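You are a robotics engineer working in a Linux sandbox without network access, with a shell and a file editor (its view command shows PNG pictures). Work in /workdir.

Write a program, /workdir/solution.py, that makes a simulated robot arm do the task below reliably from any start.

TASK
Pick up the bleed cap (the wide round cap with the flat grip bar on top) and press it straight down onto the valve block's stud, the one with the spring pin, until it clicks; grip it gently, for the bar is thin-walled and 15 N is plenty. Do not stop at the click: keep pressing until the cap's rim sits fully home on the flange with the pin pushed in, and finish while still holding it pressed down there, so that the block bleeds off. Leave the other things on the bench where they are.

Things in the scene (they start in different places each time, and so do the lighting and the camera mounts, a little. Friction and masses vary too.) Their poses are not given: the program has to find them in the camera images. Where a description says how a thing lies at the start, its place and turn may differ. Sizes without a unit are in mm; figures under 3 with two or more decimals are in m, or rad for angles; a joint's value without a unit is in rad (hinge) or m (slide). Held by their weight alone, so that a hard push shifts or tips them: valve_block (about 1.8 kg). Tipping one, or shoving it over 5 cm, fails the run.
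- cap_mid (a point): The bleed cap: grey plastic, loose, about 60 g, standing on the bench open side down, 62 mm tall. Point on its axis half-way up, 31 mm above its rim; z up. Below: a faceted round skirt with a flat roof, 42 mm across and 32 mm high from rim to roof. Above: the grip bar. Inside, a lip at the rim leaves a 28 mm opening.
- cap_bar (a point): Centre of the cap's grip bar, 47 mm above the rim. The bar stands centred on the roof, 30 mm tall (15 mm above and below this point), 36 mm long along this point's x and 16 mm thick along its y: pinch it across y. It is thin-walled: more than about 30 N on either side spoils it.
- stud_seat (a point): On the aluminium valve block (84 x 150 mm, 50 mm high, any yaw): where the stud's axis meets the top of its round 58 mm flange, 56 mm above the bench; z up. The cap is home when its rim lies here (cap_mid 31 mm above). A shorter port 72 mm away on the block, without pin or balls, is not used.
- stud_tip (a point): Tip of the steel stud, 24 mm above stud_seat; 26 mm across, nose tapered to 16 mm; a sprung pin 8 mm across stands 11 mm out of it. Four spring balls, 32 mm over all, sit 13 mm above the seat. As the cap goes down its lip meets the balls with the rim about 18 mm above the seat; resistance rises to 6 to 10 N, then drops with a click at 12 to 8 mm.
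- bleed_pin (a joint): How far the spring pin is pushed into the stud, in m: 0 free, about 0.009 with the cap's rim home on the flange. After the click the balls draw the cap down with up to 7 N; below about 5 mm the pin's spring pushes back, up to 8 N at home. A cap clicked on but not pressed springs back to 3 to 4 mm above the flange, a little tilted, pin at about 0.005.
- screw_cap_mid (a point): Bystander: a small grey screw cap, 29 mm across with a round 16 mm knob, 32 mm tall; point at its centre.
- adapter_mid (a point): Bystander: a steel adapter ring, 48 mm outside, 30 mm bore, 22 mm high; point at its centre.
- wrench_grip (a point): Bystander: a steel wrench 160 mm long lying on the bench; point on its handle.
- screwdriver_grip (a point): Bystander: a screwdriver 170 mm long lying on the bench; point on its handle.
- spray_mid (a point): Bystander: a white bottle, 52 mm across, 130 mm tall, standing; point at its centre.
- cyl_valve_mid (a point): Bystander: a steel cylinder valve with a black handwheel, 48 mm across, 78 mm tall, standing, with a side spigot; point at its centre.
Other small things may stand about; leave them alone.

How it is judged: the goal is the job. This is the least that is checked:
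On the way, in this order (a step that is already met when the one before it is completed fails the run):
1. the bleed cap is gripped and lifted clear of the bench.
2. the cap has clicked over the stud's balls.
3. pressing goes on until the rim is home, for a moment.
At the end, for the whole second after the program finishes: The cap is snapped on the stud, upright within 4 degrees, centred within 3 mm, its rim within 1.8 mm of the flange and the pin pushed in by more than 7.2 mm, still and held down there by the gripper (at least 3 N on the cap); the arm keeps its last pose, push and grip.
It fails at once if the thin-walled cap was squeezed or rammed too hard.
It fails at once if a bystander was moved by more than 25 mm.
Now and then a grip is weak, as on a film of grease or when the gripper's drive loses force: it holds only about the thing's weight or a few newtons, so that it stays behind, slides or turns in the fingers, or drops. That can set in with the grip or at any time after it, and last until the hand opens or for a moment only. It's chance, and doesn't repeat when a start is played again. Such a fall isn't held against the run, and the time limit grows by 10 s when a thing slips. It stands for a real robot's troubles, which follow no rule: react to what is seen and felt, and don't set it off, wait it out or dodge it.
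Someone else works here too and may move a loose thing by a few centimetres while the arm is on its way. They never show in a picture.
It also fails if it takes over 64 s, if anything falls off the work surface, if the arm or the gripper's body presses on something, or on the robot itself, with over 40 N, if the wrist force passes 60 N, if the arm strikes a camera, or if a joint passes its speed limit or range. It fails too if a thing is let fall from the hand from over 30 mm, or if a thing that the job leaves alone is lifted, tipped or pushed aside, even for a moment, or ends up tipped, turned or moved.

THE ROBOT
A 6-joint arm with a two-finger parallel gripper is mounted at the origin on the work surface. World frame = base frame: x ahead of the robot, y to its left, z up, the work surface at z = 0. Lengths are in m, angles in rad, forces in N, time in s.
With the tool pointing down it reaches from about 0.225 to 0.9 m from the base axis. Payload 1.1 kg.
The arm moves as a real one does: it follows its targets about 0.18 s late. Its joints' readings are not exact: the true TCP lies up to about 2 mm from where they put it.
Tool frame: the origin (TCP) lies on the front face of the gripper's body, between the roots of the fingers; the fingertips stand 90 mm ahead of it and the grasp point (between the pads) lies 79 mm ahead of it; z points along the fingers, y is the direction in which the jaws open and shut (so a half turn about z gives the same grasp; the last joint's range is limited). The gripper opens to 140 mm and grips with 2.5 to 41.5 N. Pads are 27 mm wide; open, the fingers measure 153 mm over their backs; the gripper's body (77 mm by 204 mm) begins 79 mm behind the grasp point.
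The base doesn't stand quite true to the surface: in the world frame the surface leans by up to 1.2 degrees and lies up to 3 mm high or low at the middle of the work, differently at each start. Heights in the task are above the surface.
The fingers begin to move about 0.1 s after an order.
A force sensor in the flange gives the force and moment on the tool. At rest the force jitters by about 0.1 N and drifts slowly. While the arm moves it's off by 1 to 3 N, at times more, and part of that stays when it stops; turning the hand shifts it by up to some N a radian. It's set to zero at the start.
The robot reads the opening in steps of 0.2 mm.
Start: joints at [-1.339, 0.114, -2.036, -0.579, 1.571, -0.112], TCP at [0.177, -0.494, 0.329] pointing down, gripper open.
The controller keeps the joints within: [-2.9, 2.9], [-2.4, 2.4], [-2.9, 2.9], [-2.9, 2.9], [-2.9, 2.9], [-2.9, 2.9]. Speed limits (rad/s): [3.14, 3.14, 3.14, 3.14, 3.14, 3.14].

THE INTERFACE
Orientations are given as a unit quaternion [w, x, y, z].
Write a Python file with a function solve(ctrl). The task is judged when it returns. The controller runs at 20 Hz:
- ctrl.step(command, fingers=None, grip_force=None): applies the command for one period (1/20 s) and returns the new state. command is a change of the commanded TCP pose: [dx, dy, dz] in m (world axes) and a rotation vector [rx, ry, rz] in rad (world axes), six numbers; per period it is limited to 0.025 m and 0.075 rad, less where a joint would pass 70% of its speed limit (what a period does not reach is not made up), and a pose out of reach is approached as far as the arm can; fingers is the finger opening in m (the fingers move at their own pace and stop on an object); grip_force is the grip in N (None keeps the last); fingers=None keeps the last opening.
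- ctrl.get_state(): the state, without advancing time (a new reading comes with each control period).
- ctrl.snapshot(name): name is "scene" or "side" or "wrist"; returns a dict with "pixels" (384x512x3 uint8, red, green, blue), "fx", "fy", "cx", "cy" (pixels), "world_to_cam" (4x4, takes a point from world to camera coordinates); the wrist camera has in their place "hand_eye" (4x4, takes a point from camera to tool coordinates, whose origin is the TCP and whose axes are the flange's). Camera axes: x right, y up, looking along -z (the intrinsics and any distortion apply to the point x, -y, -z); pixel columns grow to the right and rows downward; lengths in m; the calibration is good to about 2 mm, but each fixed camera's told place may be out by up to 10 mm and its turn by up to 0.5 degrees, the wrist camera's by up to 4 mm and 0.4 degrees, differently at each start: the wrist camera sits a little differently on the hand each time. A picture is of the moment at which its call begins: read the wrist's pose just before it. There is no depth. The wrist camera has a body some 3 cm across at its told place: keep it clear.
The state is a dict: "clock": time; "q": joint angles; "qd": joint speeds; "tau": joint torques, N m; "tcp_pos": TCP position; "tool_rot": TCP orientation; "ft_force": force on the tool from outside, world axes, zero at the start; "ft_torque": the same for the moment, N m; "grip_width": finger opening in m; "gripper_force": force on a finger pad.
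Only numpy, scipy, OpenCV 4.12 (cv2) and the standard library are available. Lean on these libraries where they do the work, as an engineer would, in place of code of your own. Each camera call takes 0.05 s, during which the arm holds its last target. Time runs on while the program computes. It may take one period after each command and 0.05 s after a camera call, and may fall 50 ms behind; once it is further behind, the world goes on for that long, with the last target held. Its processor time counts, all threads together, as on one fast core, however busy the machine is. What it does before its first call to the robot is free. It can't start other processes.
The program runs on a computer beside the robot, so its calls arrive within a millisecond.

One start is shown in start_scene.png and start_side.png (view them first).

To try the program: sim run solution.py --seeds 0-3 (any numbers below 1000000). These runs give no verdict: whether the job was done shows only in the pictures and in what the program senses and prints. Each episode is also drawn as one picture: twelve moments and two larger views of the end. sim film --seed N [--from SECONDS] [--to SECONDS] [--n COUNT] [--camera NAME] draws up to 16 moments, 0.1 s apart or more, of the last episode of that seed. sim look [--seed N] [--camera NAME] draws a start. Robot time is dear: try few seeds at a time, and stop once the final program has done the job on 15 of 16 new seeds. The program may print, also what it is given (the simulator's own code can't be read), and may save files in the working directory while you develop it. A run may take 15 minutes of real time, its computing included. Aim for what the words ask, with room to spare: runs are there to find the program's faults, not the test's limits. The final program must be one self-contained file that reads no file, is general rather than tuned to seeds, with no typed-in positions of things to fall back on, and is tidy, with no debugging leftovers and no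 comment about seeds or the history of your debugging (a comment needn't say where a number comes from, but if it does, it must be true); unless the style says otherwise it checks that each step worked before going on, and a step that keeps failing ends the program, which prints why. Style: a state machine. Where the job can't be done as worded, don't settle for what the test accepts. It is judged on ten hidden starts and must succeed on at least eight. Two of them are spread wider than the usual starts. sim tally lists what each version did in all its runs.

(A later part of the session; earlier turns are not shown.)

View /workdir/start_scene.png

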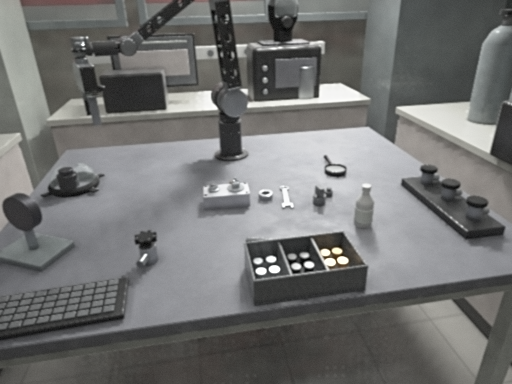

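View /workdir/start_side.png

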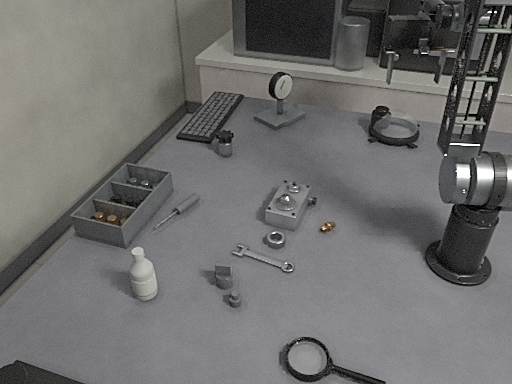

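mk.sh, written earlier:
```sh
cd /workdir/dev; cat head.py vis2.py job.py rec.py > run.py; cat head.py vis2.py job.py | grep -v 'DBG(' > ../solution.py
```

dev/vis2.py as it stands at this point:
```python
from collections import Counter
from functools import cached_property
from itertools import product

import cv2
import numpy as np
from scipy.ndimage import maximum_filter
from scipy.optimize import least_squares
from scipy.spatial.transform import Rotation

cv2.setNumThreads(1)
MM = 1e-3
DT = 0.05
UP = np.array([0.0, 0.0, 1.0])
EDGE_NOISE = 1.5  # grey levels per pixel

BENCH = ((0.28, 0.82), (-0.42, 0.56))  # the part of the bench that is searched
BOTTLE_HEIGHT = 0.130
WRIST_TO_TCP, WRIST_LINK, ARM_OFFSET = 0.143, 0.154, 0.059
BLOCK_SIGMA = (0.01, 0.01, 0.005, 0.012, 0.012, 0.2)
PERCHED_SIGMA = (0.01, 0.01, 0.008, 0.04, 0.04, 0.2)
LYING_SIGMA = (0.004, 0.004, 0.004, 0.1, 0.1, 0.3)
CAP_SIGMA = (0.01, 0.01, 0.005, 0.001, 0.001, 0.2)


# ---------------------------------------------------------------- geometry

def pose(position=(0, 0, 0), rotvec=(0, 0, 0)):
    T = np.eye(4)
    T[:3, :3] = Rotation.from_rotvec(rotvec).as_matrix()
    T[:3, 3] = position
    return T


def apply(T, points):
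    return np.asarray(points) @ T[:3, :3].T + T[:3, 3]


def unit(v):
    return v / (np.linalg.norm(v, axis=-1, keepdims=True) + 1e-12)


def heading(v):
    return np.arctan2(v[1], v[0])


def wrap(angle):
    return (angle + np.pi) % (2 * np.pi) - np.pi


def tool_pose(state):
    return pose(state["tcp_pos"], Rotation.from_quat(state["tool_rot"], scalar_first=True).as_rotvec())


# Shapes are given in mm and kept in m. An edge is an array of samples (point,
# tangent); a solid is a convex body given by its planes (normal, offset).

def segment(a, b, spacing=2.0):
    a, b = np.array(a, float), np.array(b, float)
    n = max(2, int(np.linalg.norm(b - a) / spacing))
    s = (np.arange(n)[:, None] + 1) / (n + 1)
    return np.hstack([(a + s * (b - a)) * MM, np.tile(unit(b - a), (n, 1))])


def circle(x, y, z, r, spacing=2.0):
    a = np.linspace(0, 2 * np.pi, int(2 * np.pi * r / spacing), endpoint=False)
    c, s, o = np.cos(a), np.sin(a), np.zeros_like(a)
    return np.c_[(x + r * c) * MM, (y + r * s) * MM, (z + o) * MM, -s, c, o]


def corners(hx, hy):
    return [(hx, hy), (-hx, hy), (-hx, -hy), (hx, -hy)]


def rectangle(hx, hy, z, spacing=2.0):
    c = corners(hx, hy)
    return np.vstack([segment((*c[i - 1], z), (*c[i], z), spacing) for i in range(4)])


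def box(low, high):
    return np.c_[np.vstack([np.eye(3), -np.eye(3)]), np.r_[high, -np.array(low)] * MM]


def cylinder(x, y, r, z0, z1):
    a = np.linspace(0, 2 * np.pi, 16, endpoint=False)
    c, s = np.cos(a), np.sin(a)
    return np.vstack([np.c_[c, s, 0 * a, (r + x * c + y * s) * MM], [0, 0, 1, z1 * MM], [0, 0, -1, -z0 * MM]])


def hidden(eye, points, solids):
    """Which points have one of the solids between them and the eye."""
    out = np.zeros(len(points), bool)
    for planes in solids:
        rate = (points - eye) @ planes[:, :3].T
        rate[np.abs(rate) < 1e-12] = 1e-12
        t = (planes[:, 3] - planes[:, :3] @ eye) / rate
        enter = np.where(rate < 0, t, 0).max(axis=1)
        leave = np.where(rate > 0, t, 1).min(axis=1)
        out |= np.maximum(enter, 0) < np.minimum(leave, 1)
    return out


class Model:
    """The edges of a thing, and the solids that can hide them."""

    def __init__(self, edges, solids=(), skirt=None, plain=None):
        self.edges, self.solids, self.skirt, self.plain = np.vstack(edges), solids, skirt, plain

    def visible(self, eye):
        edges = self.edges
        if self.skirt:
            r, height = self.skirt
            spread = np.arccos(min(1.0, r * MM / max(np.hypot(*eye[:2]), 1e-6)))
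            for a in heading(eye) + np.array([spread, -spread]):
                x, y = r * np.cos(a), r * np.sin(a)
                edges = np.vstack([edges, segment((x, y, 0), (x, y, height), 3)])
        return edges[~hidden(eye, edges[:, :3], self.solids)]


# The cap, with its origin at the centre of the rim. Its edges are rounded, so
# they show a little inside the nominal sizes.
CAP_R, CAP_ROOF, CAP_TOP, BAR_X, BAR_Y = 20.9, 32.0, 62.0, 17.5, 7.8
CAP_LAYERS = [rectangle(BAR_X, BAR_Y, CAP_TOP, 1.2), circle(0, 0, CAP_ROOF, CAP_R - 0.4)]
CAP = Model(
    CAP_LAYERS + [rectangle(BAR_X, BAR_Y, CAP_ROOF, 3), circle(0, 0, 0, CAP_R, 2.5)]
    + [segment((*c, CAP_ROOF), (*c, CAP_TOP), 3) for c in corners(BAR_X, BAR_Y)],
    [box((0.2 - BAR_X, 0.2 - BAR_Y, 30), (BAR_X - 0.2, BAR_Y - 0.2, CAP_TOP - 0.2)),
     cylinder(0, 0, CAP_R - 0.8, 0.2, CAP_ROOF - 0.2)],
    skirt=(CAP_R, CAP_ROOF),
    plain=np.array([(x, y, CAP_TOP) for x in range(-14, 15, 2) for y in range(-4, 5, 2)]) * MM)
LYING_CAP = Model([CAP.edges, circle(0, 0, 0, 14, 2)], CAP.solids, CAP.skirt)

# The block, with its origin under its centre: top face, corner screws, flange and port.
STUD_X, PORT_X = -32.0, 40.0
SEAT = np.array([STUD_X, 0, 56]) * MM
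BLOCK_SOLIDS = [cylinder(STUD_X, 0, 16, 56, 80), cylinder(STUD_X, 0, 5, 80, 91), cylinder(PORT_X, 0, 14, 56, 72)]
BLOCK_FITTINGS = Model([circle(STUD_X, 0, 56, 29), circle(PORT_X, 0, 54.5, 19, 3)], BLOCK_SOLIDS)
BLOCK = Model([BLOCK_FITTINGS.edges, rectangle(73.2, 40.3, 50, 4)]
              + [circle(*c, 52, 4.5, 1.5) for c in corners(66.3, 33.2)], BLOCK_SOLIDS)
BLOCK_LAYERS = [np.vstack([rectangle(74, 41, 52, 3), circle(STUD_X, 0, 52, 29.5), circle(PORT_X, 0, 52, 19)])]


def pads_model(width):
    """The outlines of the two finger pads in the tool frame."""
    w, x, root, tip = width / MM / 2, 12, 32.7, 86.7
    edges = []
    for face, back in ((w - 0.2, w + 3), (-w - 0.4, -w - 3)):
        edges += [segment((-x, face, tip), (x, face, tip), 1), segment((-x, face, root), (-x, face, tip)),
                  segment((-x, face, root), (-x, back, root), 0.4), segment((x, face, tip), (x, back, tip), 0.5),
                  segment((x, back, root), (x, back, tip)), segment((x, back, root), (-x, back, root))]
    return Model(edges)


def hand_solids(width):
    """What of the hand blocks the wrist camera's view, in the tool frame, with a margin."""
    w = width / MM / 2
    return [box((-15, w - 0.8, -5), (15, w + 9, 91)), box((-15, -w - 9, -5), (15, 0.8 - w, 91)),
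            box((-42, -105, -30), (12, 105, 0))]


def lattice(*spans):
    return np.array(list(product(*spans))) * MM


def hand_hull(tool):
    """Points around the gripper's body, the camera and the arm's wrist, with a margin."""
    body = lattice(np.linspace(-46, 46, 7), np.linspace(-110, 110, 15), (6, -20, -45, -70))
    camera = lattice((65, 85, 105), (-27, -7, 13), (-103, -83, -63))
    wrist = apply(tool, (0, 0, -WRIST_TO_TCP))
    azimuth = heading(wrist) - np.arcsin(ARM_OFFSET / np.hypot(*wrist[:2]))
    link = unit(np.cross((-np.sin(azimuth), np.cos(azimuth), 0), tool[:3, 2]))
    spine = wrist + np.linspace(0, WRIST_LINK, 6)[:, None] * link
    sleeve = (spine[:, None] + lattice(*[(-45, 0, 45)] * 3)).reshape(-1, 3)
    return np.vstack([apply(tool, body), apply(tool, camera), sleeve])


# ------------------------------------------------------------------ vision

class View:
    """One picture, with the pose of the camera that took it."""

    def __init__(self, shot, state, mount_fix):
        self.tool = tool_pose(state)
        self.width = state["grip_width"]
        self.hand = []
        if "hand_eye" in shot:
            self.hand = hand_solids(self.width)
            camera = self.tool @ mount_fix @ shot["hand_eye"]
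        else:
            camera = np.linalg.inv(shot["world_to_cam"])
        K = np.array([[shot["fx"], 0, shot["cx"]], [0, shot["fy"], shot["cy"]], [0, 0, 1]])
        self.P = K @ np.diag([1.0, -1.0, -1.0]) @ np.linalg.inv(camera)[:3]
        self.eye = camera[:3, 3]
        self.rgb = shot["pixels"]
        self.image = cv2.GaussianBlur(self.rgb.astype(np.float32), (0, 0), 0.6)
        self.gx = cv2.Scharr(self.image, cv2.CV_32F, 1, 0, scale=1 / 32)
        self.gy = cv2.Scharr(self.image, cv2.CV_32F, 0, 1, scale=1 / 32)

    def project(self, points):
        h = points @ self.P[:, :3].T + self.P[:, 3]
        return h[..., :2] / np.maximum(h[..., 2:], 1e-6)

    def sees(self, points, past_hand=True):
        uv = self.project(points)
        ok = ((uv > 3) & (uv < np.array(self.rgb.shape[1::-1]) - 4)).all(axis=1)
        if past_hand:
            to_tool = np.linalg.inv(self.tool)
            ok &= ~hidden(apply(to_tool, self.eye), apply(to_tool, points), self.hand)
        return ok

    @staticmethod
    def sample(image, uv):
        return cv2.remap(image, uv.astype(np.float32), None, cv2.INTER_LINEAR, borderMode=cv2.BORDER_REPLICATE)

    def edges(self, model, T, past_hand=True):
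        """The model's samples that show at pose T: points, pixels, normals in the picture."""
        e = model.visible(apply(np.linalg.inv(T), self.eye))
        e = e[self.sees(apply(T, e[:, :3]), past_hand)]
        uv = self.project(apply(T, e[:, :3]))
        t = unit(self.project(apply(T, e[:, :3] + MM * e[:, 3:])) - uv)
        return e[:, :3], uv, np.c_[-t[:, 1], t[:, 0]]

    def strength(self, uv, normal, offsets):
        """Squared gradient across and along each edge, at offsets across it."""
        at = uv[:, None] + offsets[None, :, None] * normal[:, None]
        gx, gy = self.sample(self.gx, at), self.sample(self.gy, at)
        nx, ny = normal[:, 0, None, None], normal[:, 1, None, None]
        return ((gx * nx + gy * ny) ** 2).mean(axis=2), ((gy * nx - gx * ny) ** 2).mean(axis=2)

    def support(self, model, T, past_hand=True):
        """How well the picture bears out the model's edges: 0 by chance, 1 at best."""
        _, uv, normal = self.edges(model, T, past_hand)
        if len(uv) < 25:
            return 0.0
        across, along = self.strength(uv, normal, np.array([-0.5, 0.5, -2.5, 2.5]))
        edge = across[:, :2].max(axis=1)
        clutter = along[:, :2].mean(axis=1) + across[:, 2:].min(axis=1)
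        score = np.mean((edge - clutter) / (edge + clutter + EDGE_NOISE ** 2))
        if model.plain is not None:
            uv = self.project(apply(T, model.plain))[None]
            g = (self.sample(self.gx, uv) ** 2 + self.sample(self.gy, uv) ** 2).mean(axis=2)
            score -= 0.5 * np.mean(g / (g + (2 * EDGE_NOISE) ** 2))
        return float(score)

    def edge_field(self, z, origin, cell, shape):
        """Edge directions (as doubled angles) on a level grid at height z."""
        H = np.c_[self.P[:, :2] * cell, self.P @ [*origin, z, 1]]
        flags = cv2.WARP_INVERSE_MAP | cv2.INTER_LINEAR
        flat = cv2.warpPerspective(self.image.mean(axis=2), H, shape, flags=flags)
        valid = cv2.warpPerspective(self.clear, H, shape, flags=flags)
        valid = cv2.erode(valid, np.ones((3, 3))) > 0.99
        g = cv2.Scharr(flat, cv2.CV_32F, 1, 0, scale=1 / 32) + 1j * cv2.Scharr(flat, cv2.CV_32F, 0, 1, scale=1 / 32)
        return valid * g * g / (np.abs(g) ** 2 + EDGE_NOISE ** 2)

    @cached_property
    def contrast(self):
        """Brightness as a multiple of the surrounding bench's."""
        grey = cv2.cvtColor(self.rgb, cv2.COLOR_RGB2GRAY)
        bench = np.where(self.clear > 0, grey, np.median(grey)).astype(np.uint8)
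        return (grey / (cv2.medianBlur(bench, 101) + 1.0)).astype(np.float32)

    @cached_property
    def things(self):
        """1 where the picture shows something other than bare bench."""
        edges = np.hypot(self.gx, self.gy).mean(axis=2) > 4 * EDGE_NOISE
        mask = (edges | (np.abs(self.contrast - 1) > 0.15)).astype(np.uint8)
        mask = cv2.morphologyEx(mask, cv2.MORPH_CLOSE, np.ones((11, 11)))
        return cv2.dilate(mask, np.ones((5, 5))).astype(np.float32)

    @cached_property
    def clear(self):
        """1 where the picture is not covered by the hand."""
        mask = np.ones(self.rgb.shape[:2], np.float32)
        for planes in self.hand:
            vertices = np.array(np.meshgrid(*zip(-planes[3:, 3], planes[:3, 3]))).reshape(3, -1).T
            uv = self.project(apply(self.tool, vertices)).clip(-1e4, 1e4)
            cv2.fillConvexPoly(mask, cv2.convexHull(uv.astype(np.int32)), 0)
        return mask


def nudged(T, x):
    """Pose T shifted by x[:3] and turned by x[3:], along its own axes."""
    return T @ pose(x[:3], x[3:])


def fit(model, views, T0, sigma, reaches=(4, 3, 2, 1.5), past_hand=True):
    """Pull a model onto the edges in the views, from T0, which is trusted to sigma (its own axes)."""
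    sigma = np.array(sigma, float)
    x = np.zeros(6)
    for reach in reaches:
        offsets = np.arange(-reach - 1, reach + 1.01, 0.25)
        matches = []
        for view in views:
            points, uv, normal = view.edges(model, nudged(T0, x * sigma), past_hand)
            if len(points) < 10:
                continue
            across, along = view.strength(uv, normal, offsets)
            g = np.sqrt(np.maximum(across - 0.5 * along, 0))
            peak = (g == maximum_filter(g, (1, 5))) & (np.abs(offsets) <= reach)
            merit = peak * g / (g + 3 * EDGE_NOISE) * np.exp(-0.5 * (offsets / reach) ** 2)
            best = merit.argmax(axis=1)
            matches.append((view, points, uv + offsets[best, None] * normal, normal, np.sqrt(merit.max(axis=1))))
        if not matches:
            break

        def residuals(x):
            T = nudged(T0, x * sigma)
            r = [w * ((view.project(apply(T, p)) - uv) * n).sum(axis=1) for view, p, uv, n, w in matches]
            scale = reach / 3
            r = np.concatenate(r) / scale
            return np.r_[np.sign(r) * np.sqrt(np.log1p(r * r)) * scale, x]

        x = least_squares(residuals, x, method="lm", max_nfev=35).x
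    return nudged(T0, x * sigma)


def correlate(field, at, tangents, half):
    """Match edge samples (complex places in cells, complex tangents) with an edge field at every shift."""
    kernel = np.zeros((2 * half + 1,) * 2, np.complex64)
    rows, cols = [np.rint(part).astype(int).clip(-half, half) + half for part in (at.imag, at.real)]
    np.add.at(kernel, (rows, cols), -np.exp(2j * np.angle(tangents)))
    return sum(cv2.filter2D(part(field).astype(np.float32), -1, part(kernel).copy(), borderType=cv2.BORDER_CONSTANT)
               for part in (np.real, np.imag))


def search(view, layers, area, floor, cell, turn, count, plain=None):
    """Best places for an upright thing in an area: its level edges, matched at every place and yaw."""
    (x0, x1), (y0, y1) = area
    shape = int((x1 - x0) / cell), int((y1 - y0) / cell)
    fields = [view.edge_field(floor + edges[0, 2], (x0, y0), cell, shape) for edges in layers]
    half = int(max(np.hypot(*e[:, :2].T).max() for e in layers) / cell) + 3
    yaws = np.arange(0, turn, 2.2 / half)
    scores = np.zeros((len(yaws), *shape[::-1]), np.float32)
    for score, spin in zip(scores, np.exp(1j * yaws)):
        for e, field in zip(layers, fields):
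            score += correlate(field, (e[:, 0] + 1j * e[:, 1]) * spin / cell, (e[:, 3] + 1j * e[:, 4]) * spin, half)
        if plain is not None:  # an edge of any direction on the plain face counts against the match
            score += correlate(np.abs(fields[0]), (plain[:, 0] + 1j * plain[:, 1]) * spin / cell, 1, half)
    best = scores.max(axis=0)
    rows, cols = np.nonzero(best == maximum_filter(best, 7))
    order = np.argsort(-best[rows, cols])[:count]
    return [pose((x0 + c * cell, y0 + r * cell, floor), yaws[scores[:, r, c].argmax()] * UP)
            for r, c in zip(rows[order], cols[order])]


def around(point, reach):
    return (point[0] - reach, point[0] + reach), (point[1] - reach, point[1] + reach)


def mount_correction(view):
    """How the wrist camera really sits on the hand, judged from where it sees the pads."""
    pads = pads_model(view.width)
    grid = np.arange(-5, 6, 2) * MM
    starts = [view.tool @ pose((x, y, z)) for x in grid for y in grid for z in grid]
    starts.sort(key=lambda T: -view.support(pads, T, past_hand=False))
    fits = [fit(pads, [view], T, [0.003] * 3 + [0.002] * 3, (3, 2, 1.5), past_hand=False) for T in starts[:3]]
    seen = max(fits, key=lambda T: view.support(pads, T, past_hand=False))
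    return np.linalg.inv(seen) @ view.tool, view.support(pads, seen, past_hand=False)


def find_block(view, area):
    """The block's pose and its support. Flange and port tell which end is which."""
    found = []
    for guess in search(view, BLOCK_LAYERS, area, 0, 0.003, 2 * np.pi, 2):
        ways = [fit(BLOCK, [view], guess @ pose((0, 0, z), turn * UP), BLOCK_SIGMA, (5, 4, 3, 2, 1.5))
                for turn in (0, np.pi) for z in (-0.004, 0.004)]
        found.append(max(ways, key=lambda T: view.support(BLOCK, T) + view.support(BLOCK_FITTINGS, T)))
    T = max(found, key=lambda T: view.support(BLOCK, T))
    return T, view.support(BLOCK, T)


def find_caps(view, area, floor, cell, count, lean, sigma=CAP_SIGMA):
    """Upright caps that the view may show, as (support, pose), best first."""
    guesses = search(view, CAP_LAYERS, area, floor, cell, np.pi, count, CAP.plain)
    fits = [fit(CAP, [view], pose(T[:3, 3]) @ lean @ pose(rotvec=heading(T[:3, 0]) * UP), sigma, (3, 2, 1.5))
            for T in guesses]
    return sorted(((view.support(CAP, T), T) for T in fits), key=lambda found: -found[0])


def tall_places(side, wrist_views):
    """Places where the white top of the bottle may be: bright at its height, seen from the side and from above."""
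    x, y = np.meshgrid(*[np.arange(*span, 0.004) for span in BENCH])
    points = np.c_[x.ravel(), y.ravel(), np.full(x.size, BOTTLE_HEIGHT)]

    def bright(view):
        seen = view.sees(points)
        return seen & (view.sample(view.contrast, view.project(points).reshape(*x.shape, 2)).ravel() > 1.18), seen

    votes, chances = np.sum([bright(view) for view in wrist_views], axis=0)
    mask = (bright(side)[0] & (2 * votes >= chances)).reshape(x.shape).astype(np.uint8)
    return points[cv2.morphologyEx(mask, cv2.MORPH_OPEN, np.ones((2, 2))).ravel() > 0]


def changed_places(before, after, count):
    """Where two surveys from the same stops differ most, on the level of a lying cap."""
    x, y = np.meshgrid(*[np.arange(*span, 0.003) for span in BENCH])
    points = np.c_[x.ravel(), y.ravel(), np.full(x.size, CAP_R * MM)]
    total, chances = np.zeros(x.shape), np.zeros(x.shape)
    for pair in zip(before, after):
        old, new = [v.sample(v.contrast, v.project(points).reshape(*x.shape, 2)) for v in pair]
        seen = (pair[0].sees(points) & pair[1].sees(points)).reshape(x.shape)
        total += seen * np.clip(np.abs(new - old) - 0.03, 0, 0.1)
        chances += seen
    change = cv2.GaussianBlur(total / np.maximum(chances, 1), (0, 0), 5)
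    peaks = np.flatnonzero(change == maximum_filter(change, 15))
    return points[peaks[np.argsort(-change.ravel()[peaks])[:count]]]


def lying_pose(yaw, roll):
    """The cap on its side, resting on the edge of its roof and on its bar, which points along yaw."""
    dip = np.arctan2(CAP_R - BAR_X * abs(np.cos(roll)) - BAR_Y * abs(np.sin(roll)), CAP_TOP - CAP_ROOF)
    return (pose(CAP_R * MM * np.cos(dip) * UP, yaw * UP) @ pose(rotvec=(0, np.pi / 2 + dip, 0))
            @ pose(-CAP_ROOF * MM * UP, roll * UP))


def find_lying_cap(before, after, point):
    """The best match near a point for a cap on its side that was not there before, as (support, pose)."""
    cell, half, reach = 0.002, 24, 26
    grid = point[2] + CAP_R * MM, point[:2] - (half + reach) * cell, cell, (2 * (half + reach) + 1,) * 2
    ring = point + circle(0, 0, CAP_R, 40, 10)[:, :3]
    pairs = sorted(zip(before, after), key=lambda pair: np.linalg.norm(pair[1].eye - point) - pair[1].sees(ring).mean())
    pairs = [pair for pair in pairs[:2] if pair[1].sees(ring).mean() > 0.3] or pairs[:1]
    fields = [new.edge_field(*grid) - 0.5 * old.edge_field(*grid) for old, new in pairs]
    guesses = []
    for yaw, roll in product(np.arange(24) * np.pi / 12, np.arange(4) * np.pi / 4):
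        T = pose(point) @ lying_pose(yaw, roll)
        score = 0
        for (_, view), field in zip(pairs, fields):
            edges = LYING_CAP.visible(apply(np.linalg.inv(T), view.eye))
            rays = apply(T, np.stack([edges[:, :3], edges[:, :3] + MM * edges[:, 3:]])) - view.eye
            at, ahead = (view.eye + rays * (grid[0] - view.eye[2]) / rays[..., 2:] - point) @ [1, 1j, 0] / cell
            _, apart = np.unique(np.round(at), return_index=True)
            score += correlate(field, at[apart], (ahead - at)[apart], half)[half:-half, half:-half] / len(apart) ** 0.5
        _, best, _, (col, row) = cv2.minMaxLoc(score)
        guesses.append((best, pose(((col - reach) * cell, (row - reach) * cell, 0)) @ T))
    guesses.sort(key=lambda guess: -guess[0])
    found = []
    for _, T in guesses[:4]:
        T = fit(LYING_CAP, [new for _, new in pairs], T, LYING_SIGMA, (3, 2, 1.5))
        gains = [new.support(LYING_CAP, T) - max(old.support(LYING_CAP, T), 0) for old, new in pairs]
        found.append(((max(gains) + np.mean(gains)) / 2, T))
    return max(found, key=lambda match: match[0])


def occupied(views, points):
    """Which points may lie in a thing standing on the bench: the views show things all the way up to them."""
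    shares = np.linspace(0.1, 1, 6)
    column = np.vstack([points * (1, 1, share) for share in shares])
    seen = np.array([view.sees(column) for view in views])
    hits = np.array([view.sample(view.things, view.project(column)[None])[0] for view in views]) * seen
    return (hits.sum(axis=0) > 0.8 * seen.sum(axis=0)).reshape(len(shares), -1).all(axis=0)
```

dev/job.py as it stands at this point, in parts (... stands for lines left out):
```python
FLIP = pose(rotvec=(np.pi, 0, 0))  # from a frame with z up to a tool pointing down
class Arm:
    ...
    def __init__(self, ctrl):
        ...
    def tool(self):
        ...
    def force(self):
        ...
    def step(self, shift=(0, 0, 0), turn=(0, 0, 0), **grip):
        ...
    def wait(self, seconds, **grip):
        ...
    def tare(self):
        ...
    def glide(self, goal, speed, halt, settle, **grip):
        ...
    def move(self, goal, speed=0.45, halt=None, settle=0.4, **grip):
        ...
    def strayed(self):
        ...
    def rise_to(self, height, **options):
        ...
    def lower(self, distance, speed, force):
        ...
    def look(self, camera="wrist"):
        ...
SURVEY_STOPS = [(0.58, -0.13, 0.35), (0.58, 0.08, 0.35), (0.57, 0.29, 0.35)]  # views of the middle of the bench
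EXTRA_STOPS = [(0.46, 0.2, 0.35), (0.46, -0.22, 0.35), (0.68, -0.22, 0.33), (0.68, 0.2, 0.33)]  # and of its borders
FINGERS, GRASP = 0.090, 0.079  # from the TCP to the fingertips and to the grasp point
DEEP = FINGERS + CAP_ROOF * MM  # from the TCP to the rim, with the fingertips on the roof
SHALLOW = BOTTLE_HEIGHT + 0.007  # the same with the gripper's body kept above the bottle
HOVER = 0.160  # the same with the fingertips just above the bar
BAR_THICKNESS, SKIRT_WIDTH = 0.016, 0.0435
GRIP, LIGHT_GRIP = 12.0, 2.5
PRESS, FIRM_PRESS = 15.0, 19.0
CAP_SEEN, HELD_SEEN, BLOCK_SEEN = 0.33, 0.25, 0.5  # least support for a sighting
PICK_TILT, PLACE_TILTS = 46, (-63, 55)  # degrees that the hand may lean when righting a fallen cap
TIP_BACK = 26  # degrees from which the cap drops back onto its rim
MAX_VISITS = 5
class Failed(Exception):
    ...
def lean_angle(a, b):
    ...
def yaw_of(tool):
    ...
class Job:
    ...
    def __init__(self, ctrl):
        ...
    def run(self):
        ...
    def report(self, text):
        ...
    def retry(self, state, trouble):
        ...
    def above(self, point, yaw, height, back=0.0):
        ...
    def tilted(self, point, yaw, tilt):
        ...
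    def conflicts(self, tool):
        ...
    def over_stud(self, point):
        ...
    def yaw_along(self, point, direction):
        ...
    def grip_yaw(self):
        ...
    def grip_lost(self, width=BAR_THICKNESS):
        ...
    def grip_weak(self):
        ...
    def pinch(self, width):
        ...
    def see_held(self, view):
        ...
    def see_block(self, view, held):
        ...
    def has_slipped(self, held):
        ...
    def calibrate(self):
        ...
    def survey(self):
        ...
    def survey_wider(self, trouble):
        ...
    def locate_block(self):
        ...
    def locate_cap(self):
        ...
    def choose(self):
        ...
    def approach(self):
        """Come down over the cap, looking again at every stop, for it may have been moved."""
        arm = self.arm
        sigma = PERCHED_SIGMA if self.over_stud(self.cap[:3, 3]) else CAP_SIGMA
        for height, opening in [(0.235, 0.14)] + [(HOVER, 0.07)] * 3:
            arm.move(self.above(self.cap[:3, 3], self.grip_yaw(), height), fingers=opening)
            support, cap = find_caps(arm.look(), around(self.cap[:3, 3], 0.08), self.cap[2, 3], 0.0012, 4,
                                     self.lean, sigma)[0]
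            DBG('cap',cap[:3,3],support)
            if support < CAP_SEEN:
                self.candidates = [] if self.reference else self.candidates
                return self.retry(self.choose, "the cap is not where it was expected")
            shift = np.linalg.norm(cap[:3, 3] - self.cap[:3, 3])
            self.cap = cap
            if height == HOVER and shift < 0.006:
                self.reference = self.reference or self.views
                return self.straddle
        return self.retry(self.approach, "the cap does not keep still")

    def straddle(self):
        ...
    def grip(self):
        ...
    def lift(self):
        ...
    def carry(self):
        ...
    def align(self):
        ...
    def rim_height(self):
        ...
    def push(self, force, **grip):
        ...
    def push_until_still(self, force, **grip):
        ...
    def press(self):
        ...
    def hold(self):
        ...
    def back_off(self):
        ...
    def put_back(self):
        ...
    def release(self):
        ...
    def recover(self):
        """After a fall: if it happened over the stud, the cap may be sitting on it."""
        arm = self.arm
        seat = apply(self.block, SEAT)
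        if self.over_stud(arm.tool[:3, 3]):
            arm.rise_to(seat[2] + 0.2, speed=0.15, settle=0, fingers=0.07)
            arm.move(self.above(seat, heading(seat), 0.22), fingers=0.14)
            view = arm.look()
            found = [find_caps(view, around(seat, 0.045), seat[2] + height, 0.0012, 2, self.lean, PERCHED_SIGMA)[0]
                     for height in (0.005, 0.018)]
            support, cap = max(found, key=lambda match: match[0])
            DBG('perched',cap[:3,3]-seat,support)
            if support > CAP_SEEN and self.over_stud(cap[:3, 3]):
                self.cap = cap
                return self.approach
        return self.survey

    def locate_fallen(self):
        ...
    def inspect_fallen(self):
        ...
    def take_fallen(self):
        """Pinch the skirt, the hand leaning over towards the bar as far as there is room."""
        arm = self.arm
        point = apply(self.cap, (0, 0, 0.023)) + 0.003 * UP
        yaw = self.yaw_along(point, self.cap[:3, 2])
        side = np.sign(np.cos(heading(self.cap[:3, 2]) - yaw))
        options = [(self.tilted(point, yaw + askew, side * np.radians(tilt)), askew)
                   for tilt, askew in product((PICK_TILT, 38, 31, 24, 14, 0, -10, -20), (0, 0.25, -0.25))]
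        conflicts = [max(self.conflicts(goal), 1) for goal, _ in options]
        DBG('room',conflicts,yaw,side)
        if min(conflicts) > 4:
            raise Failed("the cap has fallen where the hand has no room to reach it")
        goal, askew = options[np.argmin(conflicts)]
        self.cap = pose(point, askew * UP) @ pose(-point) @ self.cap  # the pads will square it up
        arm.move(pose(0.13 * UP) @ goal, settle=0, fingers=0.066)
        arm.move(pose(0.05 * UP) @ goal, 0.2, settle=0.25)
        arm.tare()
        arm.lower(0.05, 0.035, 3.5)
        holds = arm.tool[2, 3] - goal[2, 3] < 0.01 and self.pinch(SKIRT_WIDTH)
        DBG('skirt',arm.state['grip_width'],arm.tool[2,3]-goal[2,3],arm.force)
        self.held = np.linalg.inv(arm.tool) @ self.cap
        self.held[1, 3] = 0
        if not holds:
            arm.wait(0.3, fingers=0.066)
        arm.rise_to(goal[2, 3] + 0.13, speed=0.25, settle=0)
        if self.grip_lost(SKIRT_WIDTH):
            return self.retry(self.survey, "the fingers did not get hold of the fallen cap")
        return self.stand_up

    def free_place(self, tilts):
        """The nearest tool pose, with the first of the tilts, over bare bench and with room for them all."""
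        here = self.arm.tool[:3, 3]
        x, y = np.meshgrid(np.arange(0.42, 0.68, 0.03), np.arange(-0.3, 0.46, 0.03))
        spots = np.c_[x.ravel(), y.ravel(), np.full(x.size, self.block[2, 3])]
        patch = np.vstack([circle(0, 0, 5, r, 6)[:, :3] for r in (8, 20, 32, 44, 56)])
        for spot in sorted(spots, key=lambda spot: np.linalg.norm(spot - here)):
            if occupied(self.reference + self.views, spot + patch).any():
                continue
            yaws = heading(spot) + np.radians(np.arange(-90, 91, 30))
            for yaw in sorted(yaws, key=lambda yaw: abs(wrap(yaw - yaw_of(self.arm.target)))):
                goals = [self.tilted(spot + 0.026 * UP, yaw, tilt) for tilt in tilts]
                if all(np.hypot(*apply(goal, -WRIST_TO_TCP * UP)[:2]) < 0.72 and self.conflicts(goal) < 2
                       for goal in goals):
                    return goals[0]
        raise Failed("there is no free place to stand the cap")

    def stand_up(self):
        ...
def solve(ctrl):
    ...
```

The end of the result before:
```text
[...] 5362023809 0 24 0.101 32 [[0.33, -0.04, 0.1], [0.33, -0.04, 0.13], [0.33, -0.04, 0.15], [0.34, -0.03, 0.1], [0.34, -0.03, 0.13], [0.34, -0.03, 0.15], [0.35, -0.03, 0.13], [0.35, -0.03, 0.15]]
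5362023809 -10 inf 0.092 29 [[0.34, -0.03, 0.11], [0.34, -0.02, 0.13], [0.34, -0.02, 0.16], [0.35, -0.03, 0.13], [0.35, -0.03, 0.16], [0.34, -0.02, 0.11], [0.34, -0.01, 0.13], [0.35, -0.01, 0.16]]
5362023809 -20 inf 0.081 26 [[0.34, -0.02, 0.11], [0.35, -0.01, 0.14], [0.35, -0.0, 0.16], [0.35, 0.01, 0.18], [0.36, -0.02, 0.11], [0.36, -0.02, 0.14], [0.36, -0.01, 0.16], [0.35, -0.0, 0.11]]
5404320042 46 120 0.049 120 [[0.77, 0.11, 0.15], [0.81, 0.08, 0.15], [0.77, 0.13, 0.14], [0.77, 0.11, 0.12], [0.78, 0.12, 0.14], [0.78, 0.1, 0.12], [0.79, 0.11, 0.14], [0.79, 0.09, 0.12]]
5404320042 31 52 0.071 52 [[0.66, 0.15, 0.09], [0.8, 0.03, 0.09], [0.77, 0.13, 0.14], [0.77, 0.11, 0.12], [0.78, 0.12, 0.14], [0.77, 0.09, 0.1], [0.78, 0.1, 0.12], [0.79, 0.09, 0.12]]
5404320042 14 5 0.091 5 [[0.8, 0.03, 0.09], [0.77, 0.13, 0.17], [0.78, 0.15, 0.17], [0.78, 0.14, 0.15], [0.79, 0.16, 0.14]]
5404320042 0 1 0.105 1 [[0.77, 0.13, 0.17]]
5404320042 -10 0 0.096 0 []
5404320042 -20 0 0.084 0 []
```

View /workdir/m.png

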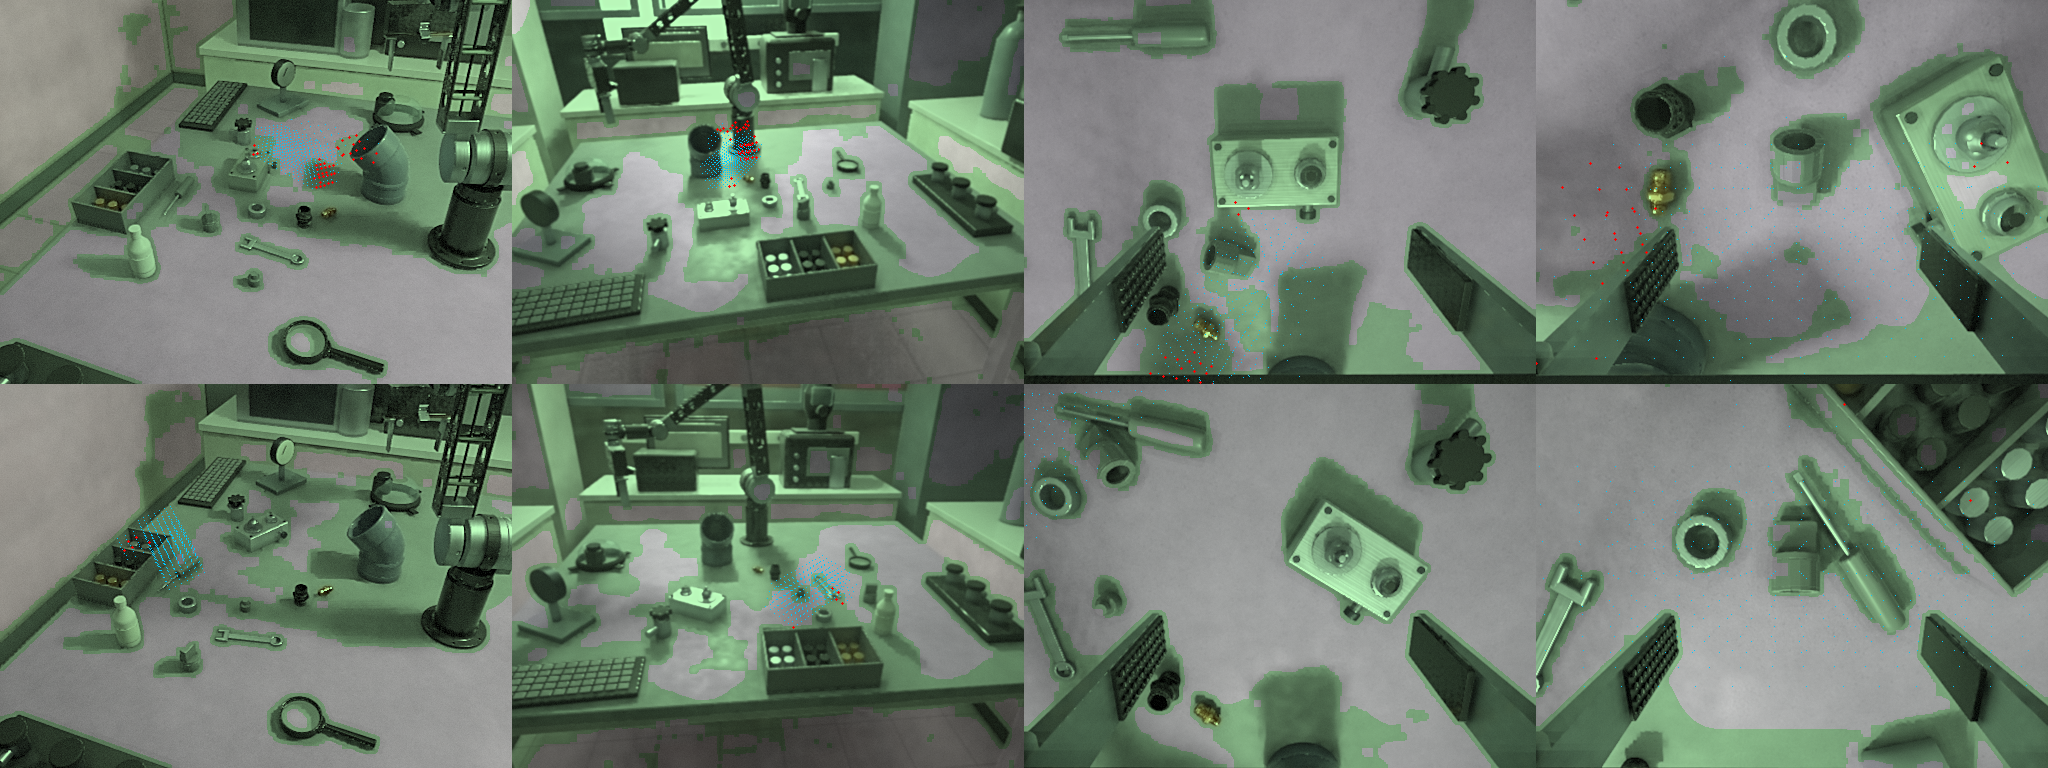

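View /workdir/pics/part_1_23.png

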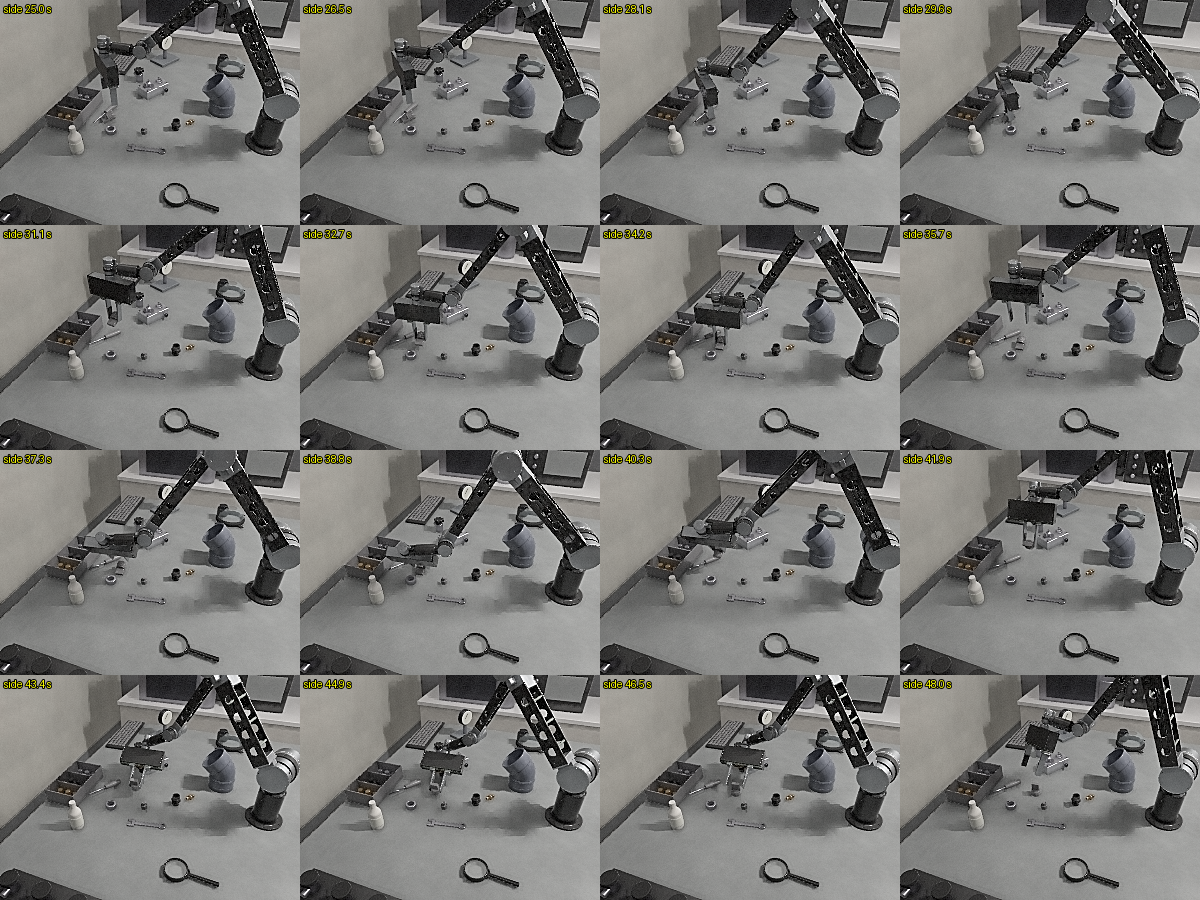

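```bash
cd /workdir/dev; python3 - <<'E'
s=open('vis2.py').read()
s=s.replace("(hits.sum(axis=0) > 0.8 * seen.sum(axis=0))","(seen.any(axis=0) & (hits.sum(axis=0) >= seen.sum(axis=0) - 0.5))").replace("the views show things all the way up to them.","every view shows things all the way up.")
open('vis2.py','w').write(s)
s=open('job.py').read()
s=s.replace("occupied(self.reference + self.views, spot + patch)","occupied(self.views, spot + patch)").replace("fingers=0.066","fingers=0.06")
s=s.replace('''        self.cap = cap
        return self.take_fallen

    def take''','''        self.cap = cap
        self.views = self.views + [close]
        return self.take_fallen

    def take''')
open('job.py','w').write(s)
E
cat > inj2.py <<'E'

_press=Job.press
def press(self):
    if not getattr(self,'inj',0):
        self.inj=1; c=self.arm.ctrl; st=c.step; n=[0]; k=int(np.random.default_rng().integers(1,12)); print('drop at press step',k)
        def step(cmd,**g):
            n[0]+=1
            if n[0]==k: g['fingers']=.0166
            if n[0]==k+4: g['fingers']=0
            return st(cmd,**g)
        c.step=step
    return _press(self)
Job.press=press
E
sh mk.sh; cat run.py inj1.py > run2.py; cat run.py inj2.py > run3.py; cd ..; F="grep -v -e printed -e calibrate -e choose -e locate_block -e cand"; sim run dev/run2.py --seeds 24-26 | $F -e '\. held'; sim run dev/run3.py --seeds 27-28 | $F; sim tally | tail -5
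```

```text
seed 24: ran (23.86 s, 4.46 s of it while the program computed)
  peaks (forces smoothed over 0.04 s; joint_speed as a share of its limit): {'wrist_N': 1.75, 'joint_speed': 0.62}; upsets: ['cap was moved 35 mm at 3.7 s']
            . [-3.6817  4.0515 -2.1785] 0.8241
      2.4 s  survey
            . block [ 0.4917 -0.1259 -0.0024] [-0.0012 -0.0034  1.    ] 0.895 624
      5.7 s  locate_cap
      5.7 s  approach
            . cap [ 0.4869  0.0154 -0.0005] 0.5848
            . cap [ 0.4867  0.0151 -0.0005] 0.4922
     11.1 s  straddle
     12.9 s  grip
            . grip 0.0159 11.9699 [-0.4967 -0.2107  1.2201]
     13.5 s  lift
     14.3 s  carry
    drop at step 18
     15.6 s    the cap has dropped
     15.6 s  recover
     15.6 s  survey
     19.6 s  locate_fallen
            . lying [ 0.445   0.075  -0.0021] [0.4331 0.0853 0.0303] [-0.5986 -0.6887 -0.4091] 0.6206 0.1022
     19.6 s  inspect_fallen
            . fallen [0.4348 0.0841 0.0335] [-0.5956 -0.6833 -0.4223] 0.7657
     21.9 s  take_fallen
            . room [inf, inf, np.int64(156), inf, inf, inf, inf, inf, inf, inf, np.int64(51), inf, inf, np.int64(44), inf, np.int64(25), np.int64(25), np.int64(24), np.int64(15), np.int64(17), np.int64(19), np.int64(9), np.int64(10), np.int64(10)] 0.8539 -1.0
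    Gave up: the cap has fallen where the hand has no room to reach it
    LOG /workdir/dev/log/5623411635.pkl
seed 25: ran (58.19 s, 5.29 s of it while the program computed)
  peaks (forces smoothed over 0.04 s; joint_speed as a share of its limit): {'wrist_N': 14.38, 'joint_speed': 0.64}
            . [ 1.0708  3.6302 -0.3463] 0.816
      2.4 s  survey
            . block [ 0.4242 -0.2792  0.009 ] [-0.002   0.0043  1.    ] 0.7078 411
      5.7 s  locate_cap
      5.7 s  approach
            . cap [ 0.6401  0.2274 -0.0002] 0.5299
            . cap [0.6402 0.2274 0.    ] 0.442
     11.1 s  straddle
            . touch True 0.1201
     15.0 s  grip
            . grip 0.0159 12.0625 [0.0394 0.0916 0.4971]
     15.6 s  lift
     16.4 s  carry
    drop at step 36
     18.6 s    the cap has dropped
     18.6 s  recover
     18.6 s  survey
     22.5 s  locate_fallen
            . lying [0.721  0.078  0.0059] [0.7158 0.0998 0.025 ] [-0.9951 -0.0195 -0.097 ] 0.4417 0.2349
     22.5 s  inspect_fallen
            . fallen [0.7153 0.1003 0.0239] [-0.9957 -0.0335 -0.0859] 0.4001
     24.8 s  take_fallen
            . room [np.int64(3), np.int64(3), np.int64(1), np.int64(1), 1, 1, 1, 1, 1, 1, 1, 1, 1, 1, 1, 1, 1, 1, np.int64(1), np.int64(4), 1, np.int64(6), np.int64(16), np.int64(8)] 0.0336 -1.0
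            . skirt 0.0446 0.001 [ 0.1592 -0.3772  0.6955]
     30.7 s  stand_up
            . stand 48.9166 True [0.6417 0.108  0.0842]
            . down [ 0.5975  0.1519 -0.0009] [0.0055 0.018  0.9998] [-1.6093 -1.7809 10.5294]
     37.4 s  approach
            . cap [0.5985 0.1559 0.0039] 0.5028
            . cap [0.5981 0.1553 0.0012] 0.6113
     40.8 s  straddle
            . touch True 0.1199
     44.7 s  grip
            . grip 0.0159 13.3087 [ 0.2084  0.0963 -0.1679]
     45.3 s  lift
     46.1 s  carry
            . block [ 0.4207 -0.2827  0.004 ] [0.0058 0.0159 0.9999] 0.7606 0.5462
     49.3 s  align
            . off [ 0.1027  0.1139 45.6312] 0.8478
     50.3 s  press
            . press True 0.1932 [-3.3471  1.9632 13.6058]
     56.1 s  hold
            . hold True [1.024  2.3008 0.2559] 0.6553 [-2.0021  1.4362 14.0822] 0.1149
     56.8 s  the cap is home and held down with 14 N
    LOG /workdir/dev/log/5654335485.pkl
seed 26: stopped at 64.00 s: out of time (64.0 s, 5.88 s of it while the program computed)
  peaks (forces smoothed over 0.04 s; joint_speed as a share of its limit): {'wrist_N': 11.75, 'joint_speed': 0.53}
            . [2.5162 2.1943 0.408 ] 0.8823
      2.4 s  survey
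            . block [ 0.5935 -0.1063  0.002 ] [-0.0038  0.0093  0.9999] 0.7571 385
      5.7 s  locate_cap
      5.7 s  approach
            . cap [0.4744 0.1878 0.0003] 0.6032
            . cap [0.4745 0.1875 0.0003] 0.5896
     10.9 s  straddle
            . touch True 0.1193
     14.8 s  grip
            . grip 0.0159 12.2662 [-0.0792 -0.0302 -0.7287]
     15.4 s  lift
     16.2 s  carry
    drop at step 34
     18.4 s    the cap has dropped
     18.4 s  recover
     18.4 s  survey
     22.4 s  locate_fallen
            . lying [ 0.565   0.003  -0.0017] [0.5383 0.0217 0.0275] [ 0.3122 -0.8528 -0.4186] 0.5 0.1072
     22.4 s  inspect_fallen
            . fallen [0.5381 0.0214 0.0291] [ 0.3469 -0.8479 -0.4008] 0.4769
     25.1 s  take_fallen
            . room [inf, inf, inf, inf, inf, inf, inf, inf, inf, inf, inf, inf, inf, inf, inf, np.int64(5), np.int64(4), np.int64(4), np.int64(4), np.int64(4), np.int64(4), np.int64(4), np.int64(3), np.int64(4)] -1.1825 1.0
            . skirt 0.0467 0.0007 [-0.4741  0.5688  0.8327]
     30.5 s  stand_up
            . stand -133.7677 False [0.4881 0.2262 0.0985]
            . down [0.4941 0.2229 0.0273] [ 0.7274 -0.5603 -0.3961] [-1.8051 -0.3733  6.701 ]
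     36.5 s  take_fallen
            . room [1, np.int64(2), 1, 1, 1, 1, 1, 1, 1, 1, 1, 1, 1, 1, 1, 1, 1, 1, 1, 1, 1, 1, 1, 1] -0.6564 1.0
            . skirt 0.0467 0.0006 [ 0.2656 -0.0058  1.0511]
     41.9 s  stand_up
            . stand -67.5715 True [0.483  0.2749 0.0603]
            . down [ 0.5116  0.2086 -0.0027] [ 0.0178 -0.0763  0.9969] [-1.0924  0.325   6.1902]
     48.5 s  approach
            . cap [ 0.5127  0.2102 -0.0021] 0.5933
            . cap [ 0.5125  0.2099 -0.0029] 0.722
     52.2 s  straddle
            . touch True 0.1222
     55.7 s  grip
            . grip 0.0159 12.8616 [-0.3494  0.2752 -0.4413]
     56.3 s  lift
     57.1 s  carry
            . block [ 0.592  -0.1062 -0.0013] [-0.0075 -0.0042  1.    ] 0.8008 0.6436
     59.3 s  align
            . off [ 0.119   0.3179 45.2521] 0.7998
     60.2 s  press
    LOG /workdir/dev/log/5663277795.pkl
seed 24 drawn, picture: /workdir/pics/film_39_24.png
seed 25 drawn, picture: /workdir/pics/film_39_25.png
seed 26 drawn, picture: /workdir/pics/film_39_26.png
3 run
seed 27: ran (60.24 s, 11.44 s of it while the program computed)
  peaks (forces smoothed over 0.04 s; joint_speed as a share of its limit): {'wrist_N': 2.91, 'joint_speed': 0.38}; upsets: ['cap was moved 32 mm at 4.8 s']
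            . [-0.7706 -1.4186 -2.1464] 0.7688
      2.4 s  survey
            . block [ 0.6564 -0.2594 -0.0016] [-0.0005  0.0009  1.    ] 0.7692 197
      5.7 s  locate_cap
      5.7 s  approach
            . cap [0.4544 0.1972 0.006 ] 0.6745
            . cap [0.4533 0.1975 0.0037] 0.6625
     11.0 s  straddle
     12.7 s  grip
            . grip 0.0159 11.9806 [-0.1431  0.1287  1.2432]
            . held [  1.0015  -0.1834 137.0671] 0.9195 0.4315 0.4315 11.9806
     13.4 s  lift
            . held [  0.746   -0.2432 136.9274] 0.7901 0.5199 0.5199 11.9755
     14.4 s  carry
            . held [  1.0378  -0.3287 136.9391] 1.0595 0.5265 0.5265 11.9754
            . block [ 0.6551 -0.257   0.0006] [-0.0058 -0.007   1.    ] 0.7687 0.6255
     17.5 s  align
            . held [  1.1032  -0.2737 136.9447] 1.0676 0.5258 0.5258 11.9756
            . off [ 0.3349  1.5197 45.652 ] 0.823
            . held [  1.0794  -0.2552 136.8146] 1.0866 0.5026 0.5026 11.9754
            . off [ 0.156   0.2587 45.4179] 0.8452
     19.0 s  press
    drop at press step 9
            . press False 26.207 [0.0629 0.0915 0.3434]
     20.5 s    the cap did not go down over the stud
     20.5 s  back_off
     21.9 s  recover
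            . perched [ 0.0204 -0.032   0.0068] 0.3176
     22.8 s  survey
     27.0 s  locate_fallen
            . lying [ 0.679  -0.285   0.0008] [ 0.6965 -0.341   0.0236] [-0.2633  0.9483 -0.1772] 0.4382 0.4005
     27.0 s  inspect_fallen
            . fallen [ 0.6968 -0.3419  0.0222] [-0.2623  0.9458 -0.1912] 0.0367
     30.2 s    the fallen cap is not where it was expected
     30.2 s  survey
     35.4 s  locate_fallen
            . lying [ 0.679  -0.288   0.0008] [ 0.6966 -0.3404  0.0251] [-0.2582  0.9518 -0.1656] 0.4187 0.4071
            . lying [0.49   0.195  0.0008] [0.5746 0.1786 0.0261] [-0.9924  0.0173 -0.1222] 0.1196 0.0667
            . lying [ 0.337  -0.021   0.0008] [0.3868 0.0355 0.0265] [-0.9577 -0.2317 -0.1706] 0.0623 0.0126
     35.4 s  inspect_fallen
            . fallen [ 0.7079 -0.3376  0.0261] [-0.2687  0.9467 -0.1774] 0.0357
     40.2 s    the fallen cap is not where it was expected
     40.2 s  survey
     45.4 s  locate_fallen
            . lying [ 0.676  -0.291   0.0008] [ 0.697  -0.3405  0.0238] [-0.2732  0.9481 -0.1628] 0.4378 0.4046
     45.4 s  inspect_fallen
            . fallen [ 0.6973 -0.3413  0.022 ] [-0.2758  0.9458 -0.1712] 0.0788
     48.5 s    the fallen cap is not where it was expected
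     48.5 s  survey
     53.7 s  locate_fallen
            . lying [ 0.676  -0.291   0.0008] [ 0.6968 -0.3404  0.0241] [-0.2699  0.9498 -0.1581] 0.4147 0.4169
            . lying [0.49   0.195  0.0008] [0.47   0.1931 0.0255] [ 0.9637  0.2544 -0.0813] 0.0603 0.0497
            . lying [ 0.334  -0.021   0.0008] [ 0.3543 -0.0066  0.0208] [ 0.4563  0.8886 -0.0466] 0.06 0.0495
     53.7 s  inspect_fallen
            . fallen [ 0.697  -0.3409  0.0229] [-0.2728  0.9472 -0.1684] 0.0349
     58.5 s    the fallen cap is not where it was expected
    Gave up: 'survey' keeps failing: the fallen cap is not where it was expected
    LOG /workdir/dev/log/5728021854.pkl
seed 28: stopped at 64.00 s: out of time (64.0 s, 18.2 s of it while the program computed)
  peaks (forces smoothed over 0.04 s; joint_speed as a share of its limit): {'wrist_N': 1.85, 'joint_speed': 0.45}
            . [-2.3081  2.7776 -2.348 ] 0.8282
      2.4 s  survey
            . block [ 0.5829 -0.0289  0.0056] [-0.0014  0.003   1.    ] 0.7678 386
      5.7 s  locate_cap
      5.7 s  approach
            . cap [0.391  0.2259 0.0024] 0.6044
            . cap [0.3917 0.2252 0.0056] 0.4801
     11.0 s  straddle
     12.7 s  grip
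            . grip 0.0159 11.9946 [-0.4856 -0.3638  1.5956]
            . held [ -0.24     0.0324 136.9908] 0.4039 0.5071 0.5071 11.9946
     13.4 s  lift
            . held [ -0.5727   0.0372 137.0475] 0.1619 0.5034 0.5034 11.9943
     14.1 s  carry
            . held [ -0.7035  -0.1253 137.218 ] 0.3984 0.5999 0.5999 11.9942
            . block [ 0.5812 -0.0277  0.0059] [-0.0131 -0.0077  0.9999] 0.7868 0.5959
     16.8 s  align
            . held [ -0.625   -0.165  137.3042] 0.1707 0.5348 0.5348 11.9943
            . off [-0.2045  0.0396 47.8248] 0.8638
     17.8 s  press
    drop at press step 11
            . press False 25.8675 [-0.0759  0.0902  0.3624]
     19.4 s    the cap did not go down over the stud
     19.4 s  back_off
     20.8 s  recover
            . perched [ 0.0087 -0.0357  0.0094] 0.1822
     21.7 s  survey
     25.9 s  locate_fallen
            . lying [0.412  0.234  0.0046] [0.3643 0.2853 0.0364] [ 0.4454 -0.7851 -0.4305] 0.1215 0.0639
            . lying [ 0.604  -0.048   0.0046] [ 0.5943 -0.0057  0.0401] [-0.0085 -0.9081 -0.4187] 0.2495 0.277
            . lying [0.727  0.     0.0046] [0.7182 0.0016 0.0397] [ 0.9188  0.0005 -0.3946] 0.0766 0.1981
     25.9 s  locate_cap
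     25.9 s    the cap is not to be seen
     25.9 s  survey
     40.7 s  locate_fallen
            . lying [0.412  0.234  0.0046] [0.4317 0.2152 0.0289] [-0.6848 -0.7221 -0.0979] 0.069 0.0555
            . lying [ 0.604  -0.048   0.0046] [ 0.6254 -0.019   0.0365] [-0.9313  0.0259 -0.3632] 0.2297 0.2977
            . lying [0.727  0.     0.0046] [0.7141 0.0064 0.0296] [ 0.9973 -0.0217 -0.07  ] 0.1171 0.28
     40.7 s  locate_cap
     40.7 s  approach
            . cap [0.6928 0.362  0.0001] 0.1656
     52.5 s    the cap is not where it was expected
     52.5 s    the cap is not to be seen
     52.5 s  survey
     63.8 s  locate_fallen
            . lying [0.412  0.234  0.0046] [0.4314 0.216  0.0384] [-0.6096 -0.6756 -0.4146] 0.0792 0.0594
            . lying [ 0.604  -0.048   0.0046] [ 0.5803 -0.0243  0.0364] [ 0.8229  0.2664 -0.5018] 0.2598 0.3149
            . lying [ 0.727  -0.003   0.0046] [0.7138 0.0059 0.0294] [ 0.9959 -0.0326 -0.084 ] 0.0831 0.2611
     63.8 s  locate_cap
     63.8 s  approach
    LOG /workdir/dev/log/5743410695.pkl
seed 27 drawn, picture: /workdir/pics/film_41_27.png
seed 28 drawn, picture: /workdir/pics/film_41_28.png
2 run
version 8, dev/run2.py: 4 runs, on seeds 14-17; peak wrist force 16 N, highest fall 64 mm, largest shift of a thing to be left alone 2 mm
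version 9, dev/run2.py: 4 runs, on seeds 20-23; peak wrist force 12 N, highest fall 76 mm, largest shift of a thing to be left alone 37 mm
version 10, dev/run2.py: 3 runs, on seeds 24-26; peak wrist force 14 N, highest fall 110 mm, largest shift of a thing to be left alone 40 mm
version 11, dev/run3.py: 2 runs, on seeds 27-28; peak wrist force 3 N, highest fall 16 mm, largest shift of a thing to be left alone 0 mm
The program as it stands hasn't run.
```

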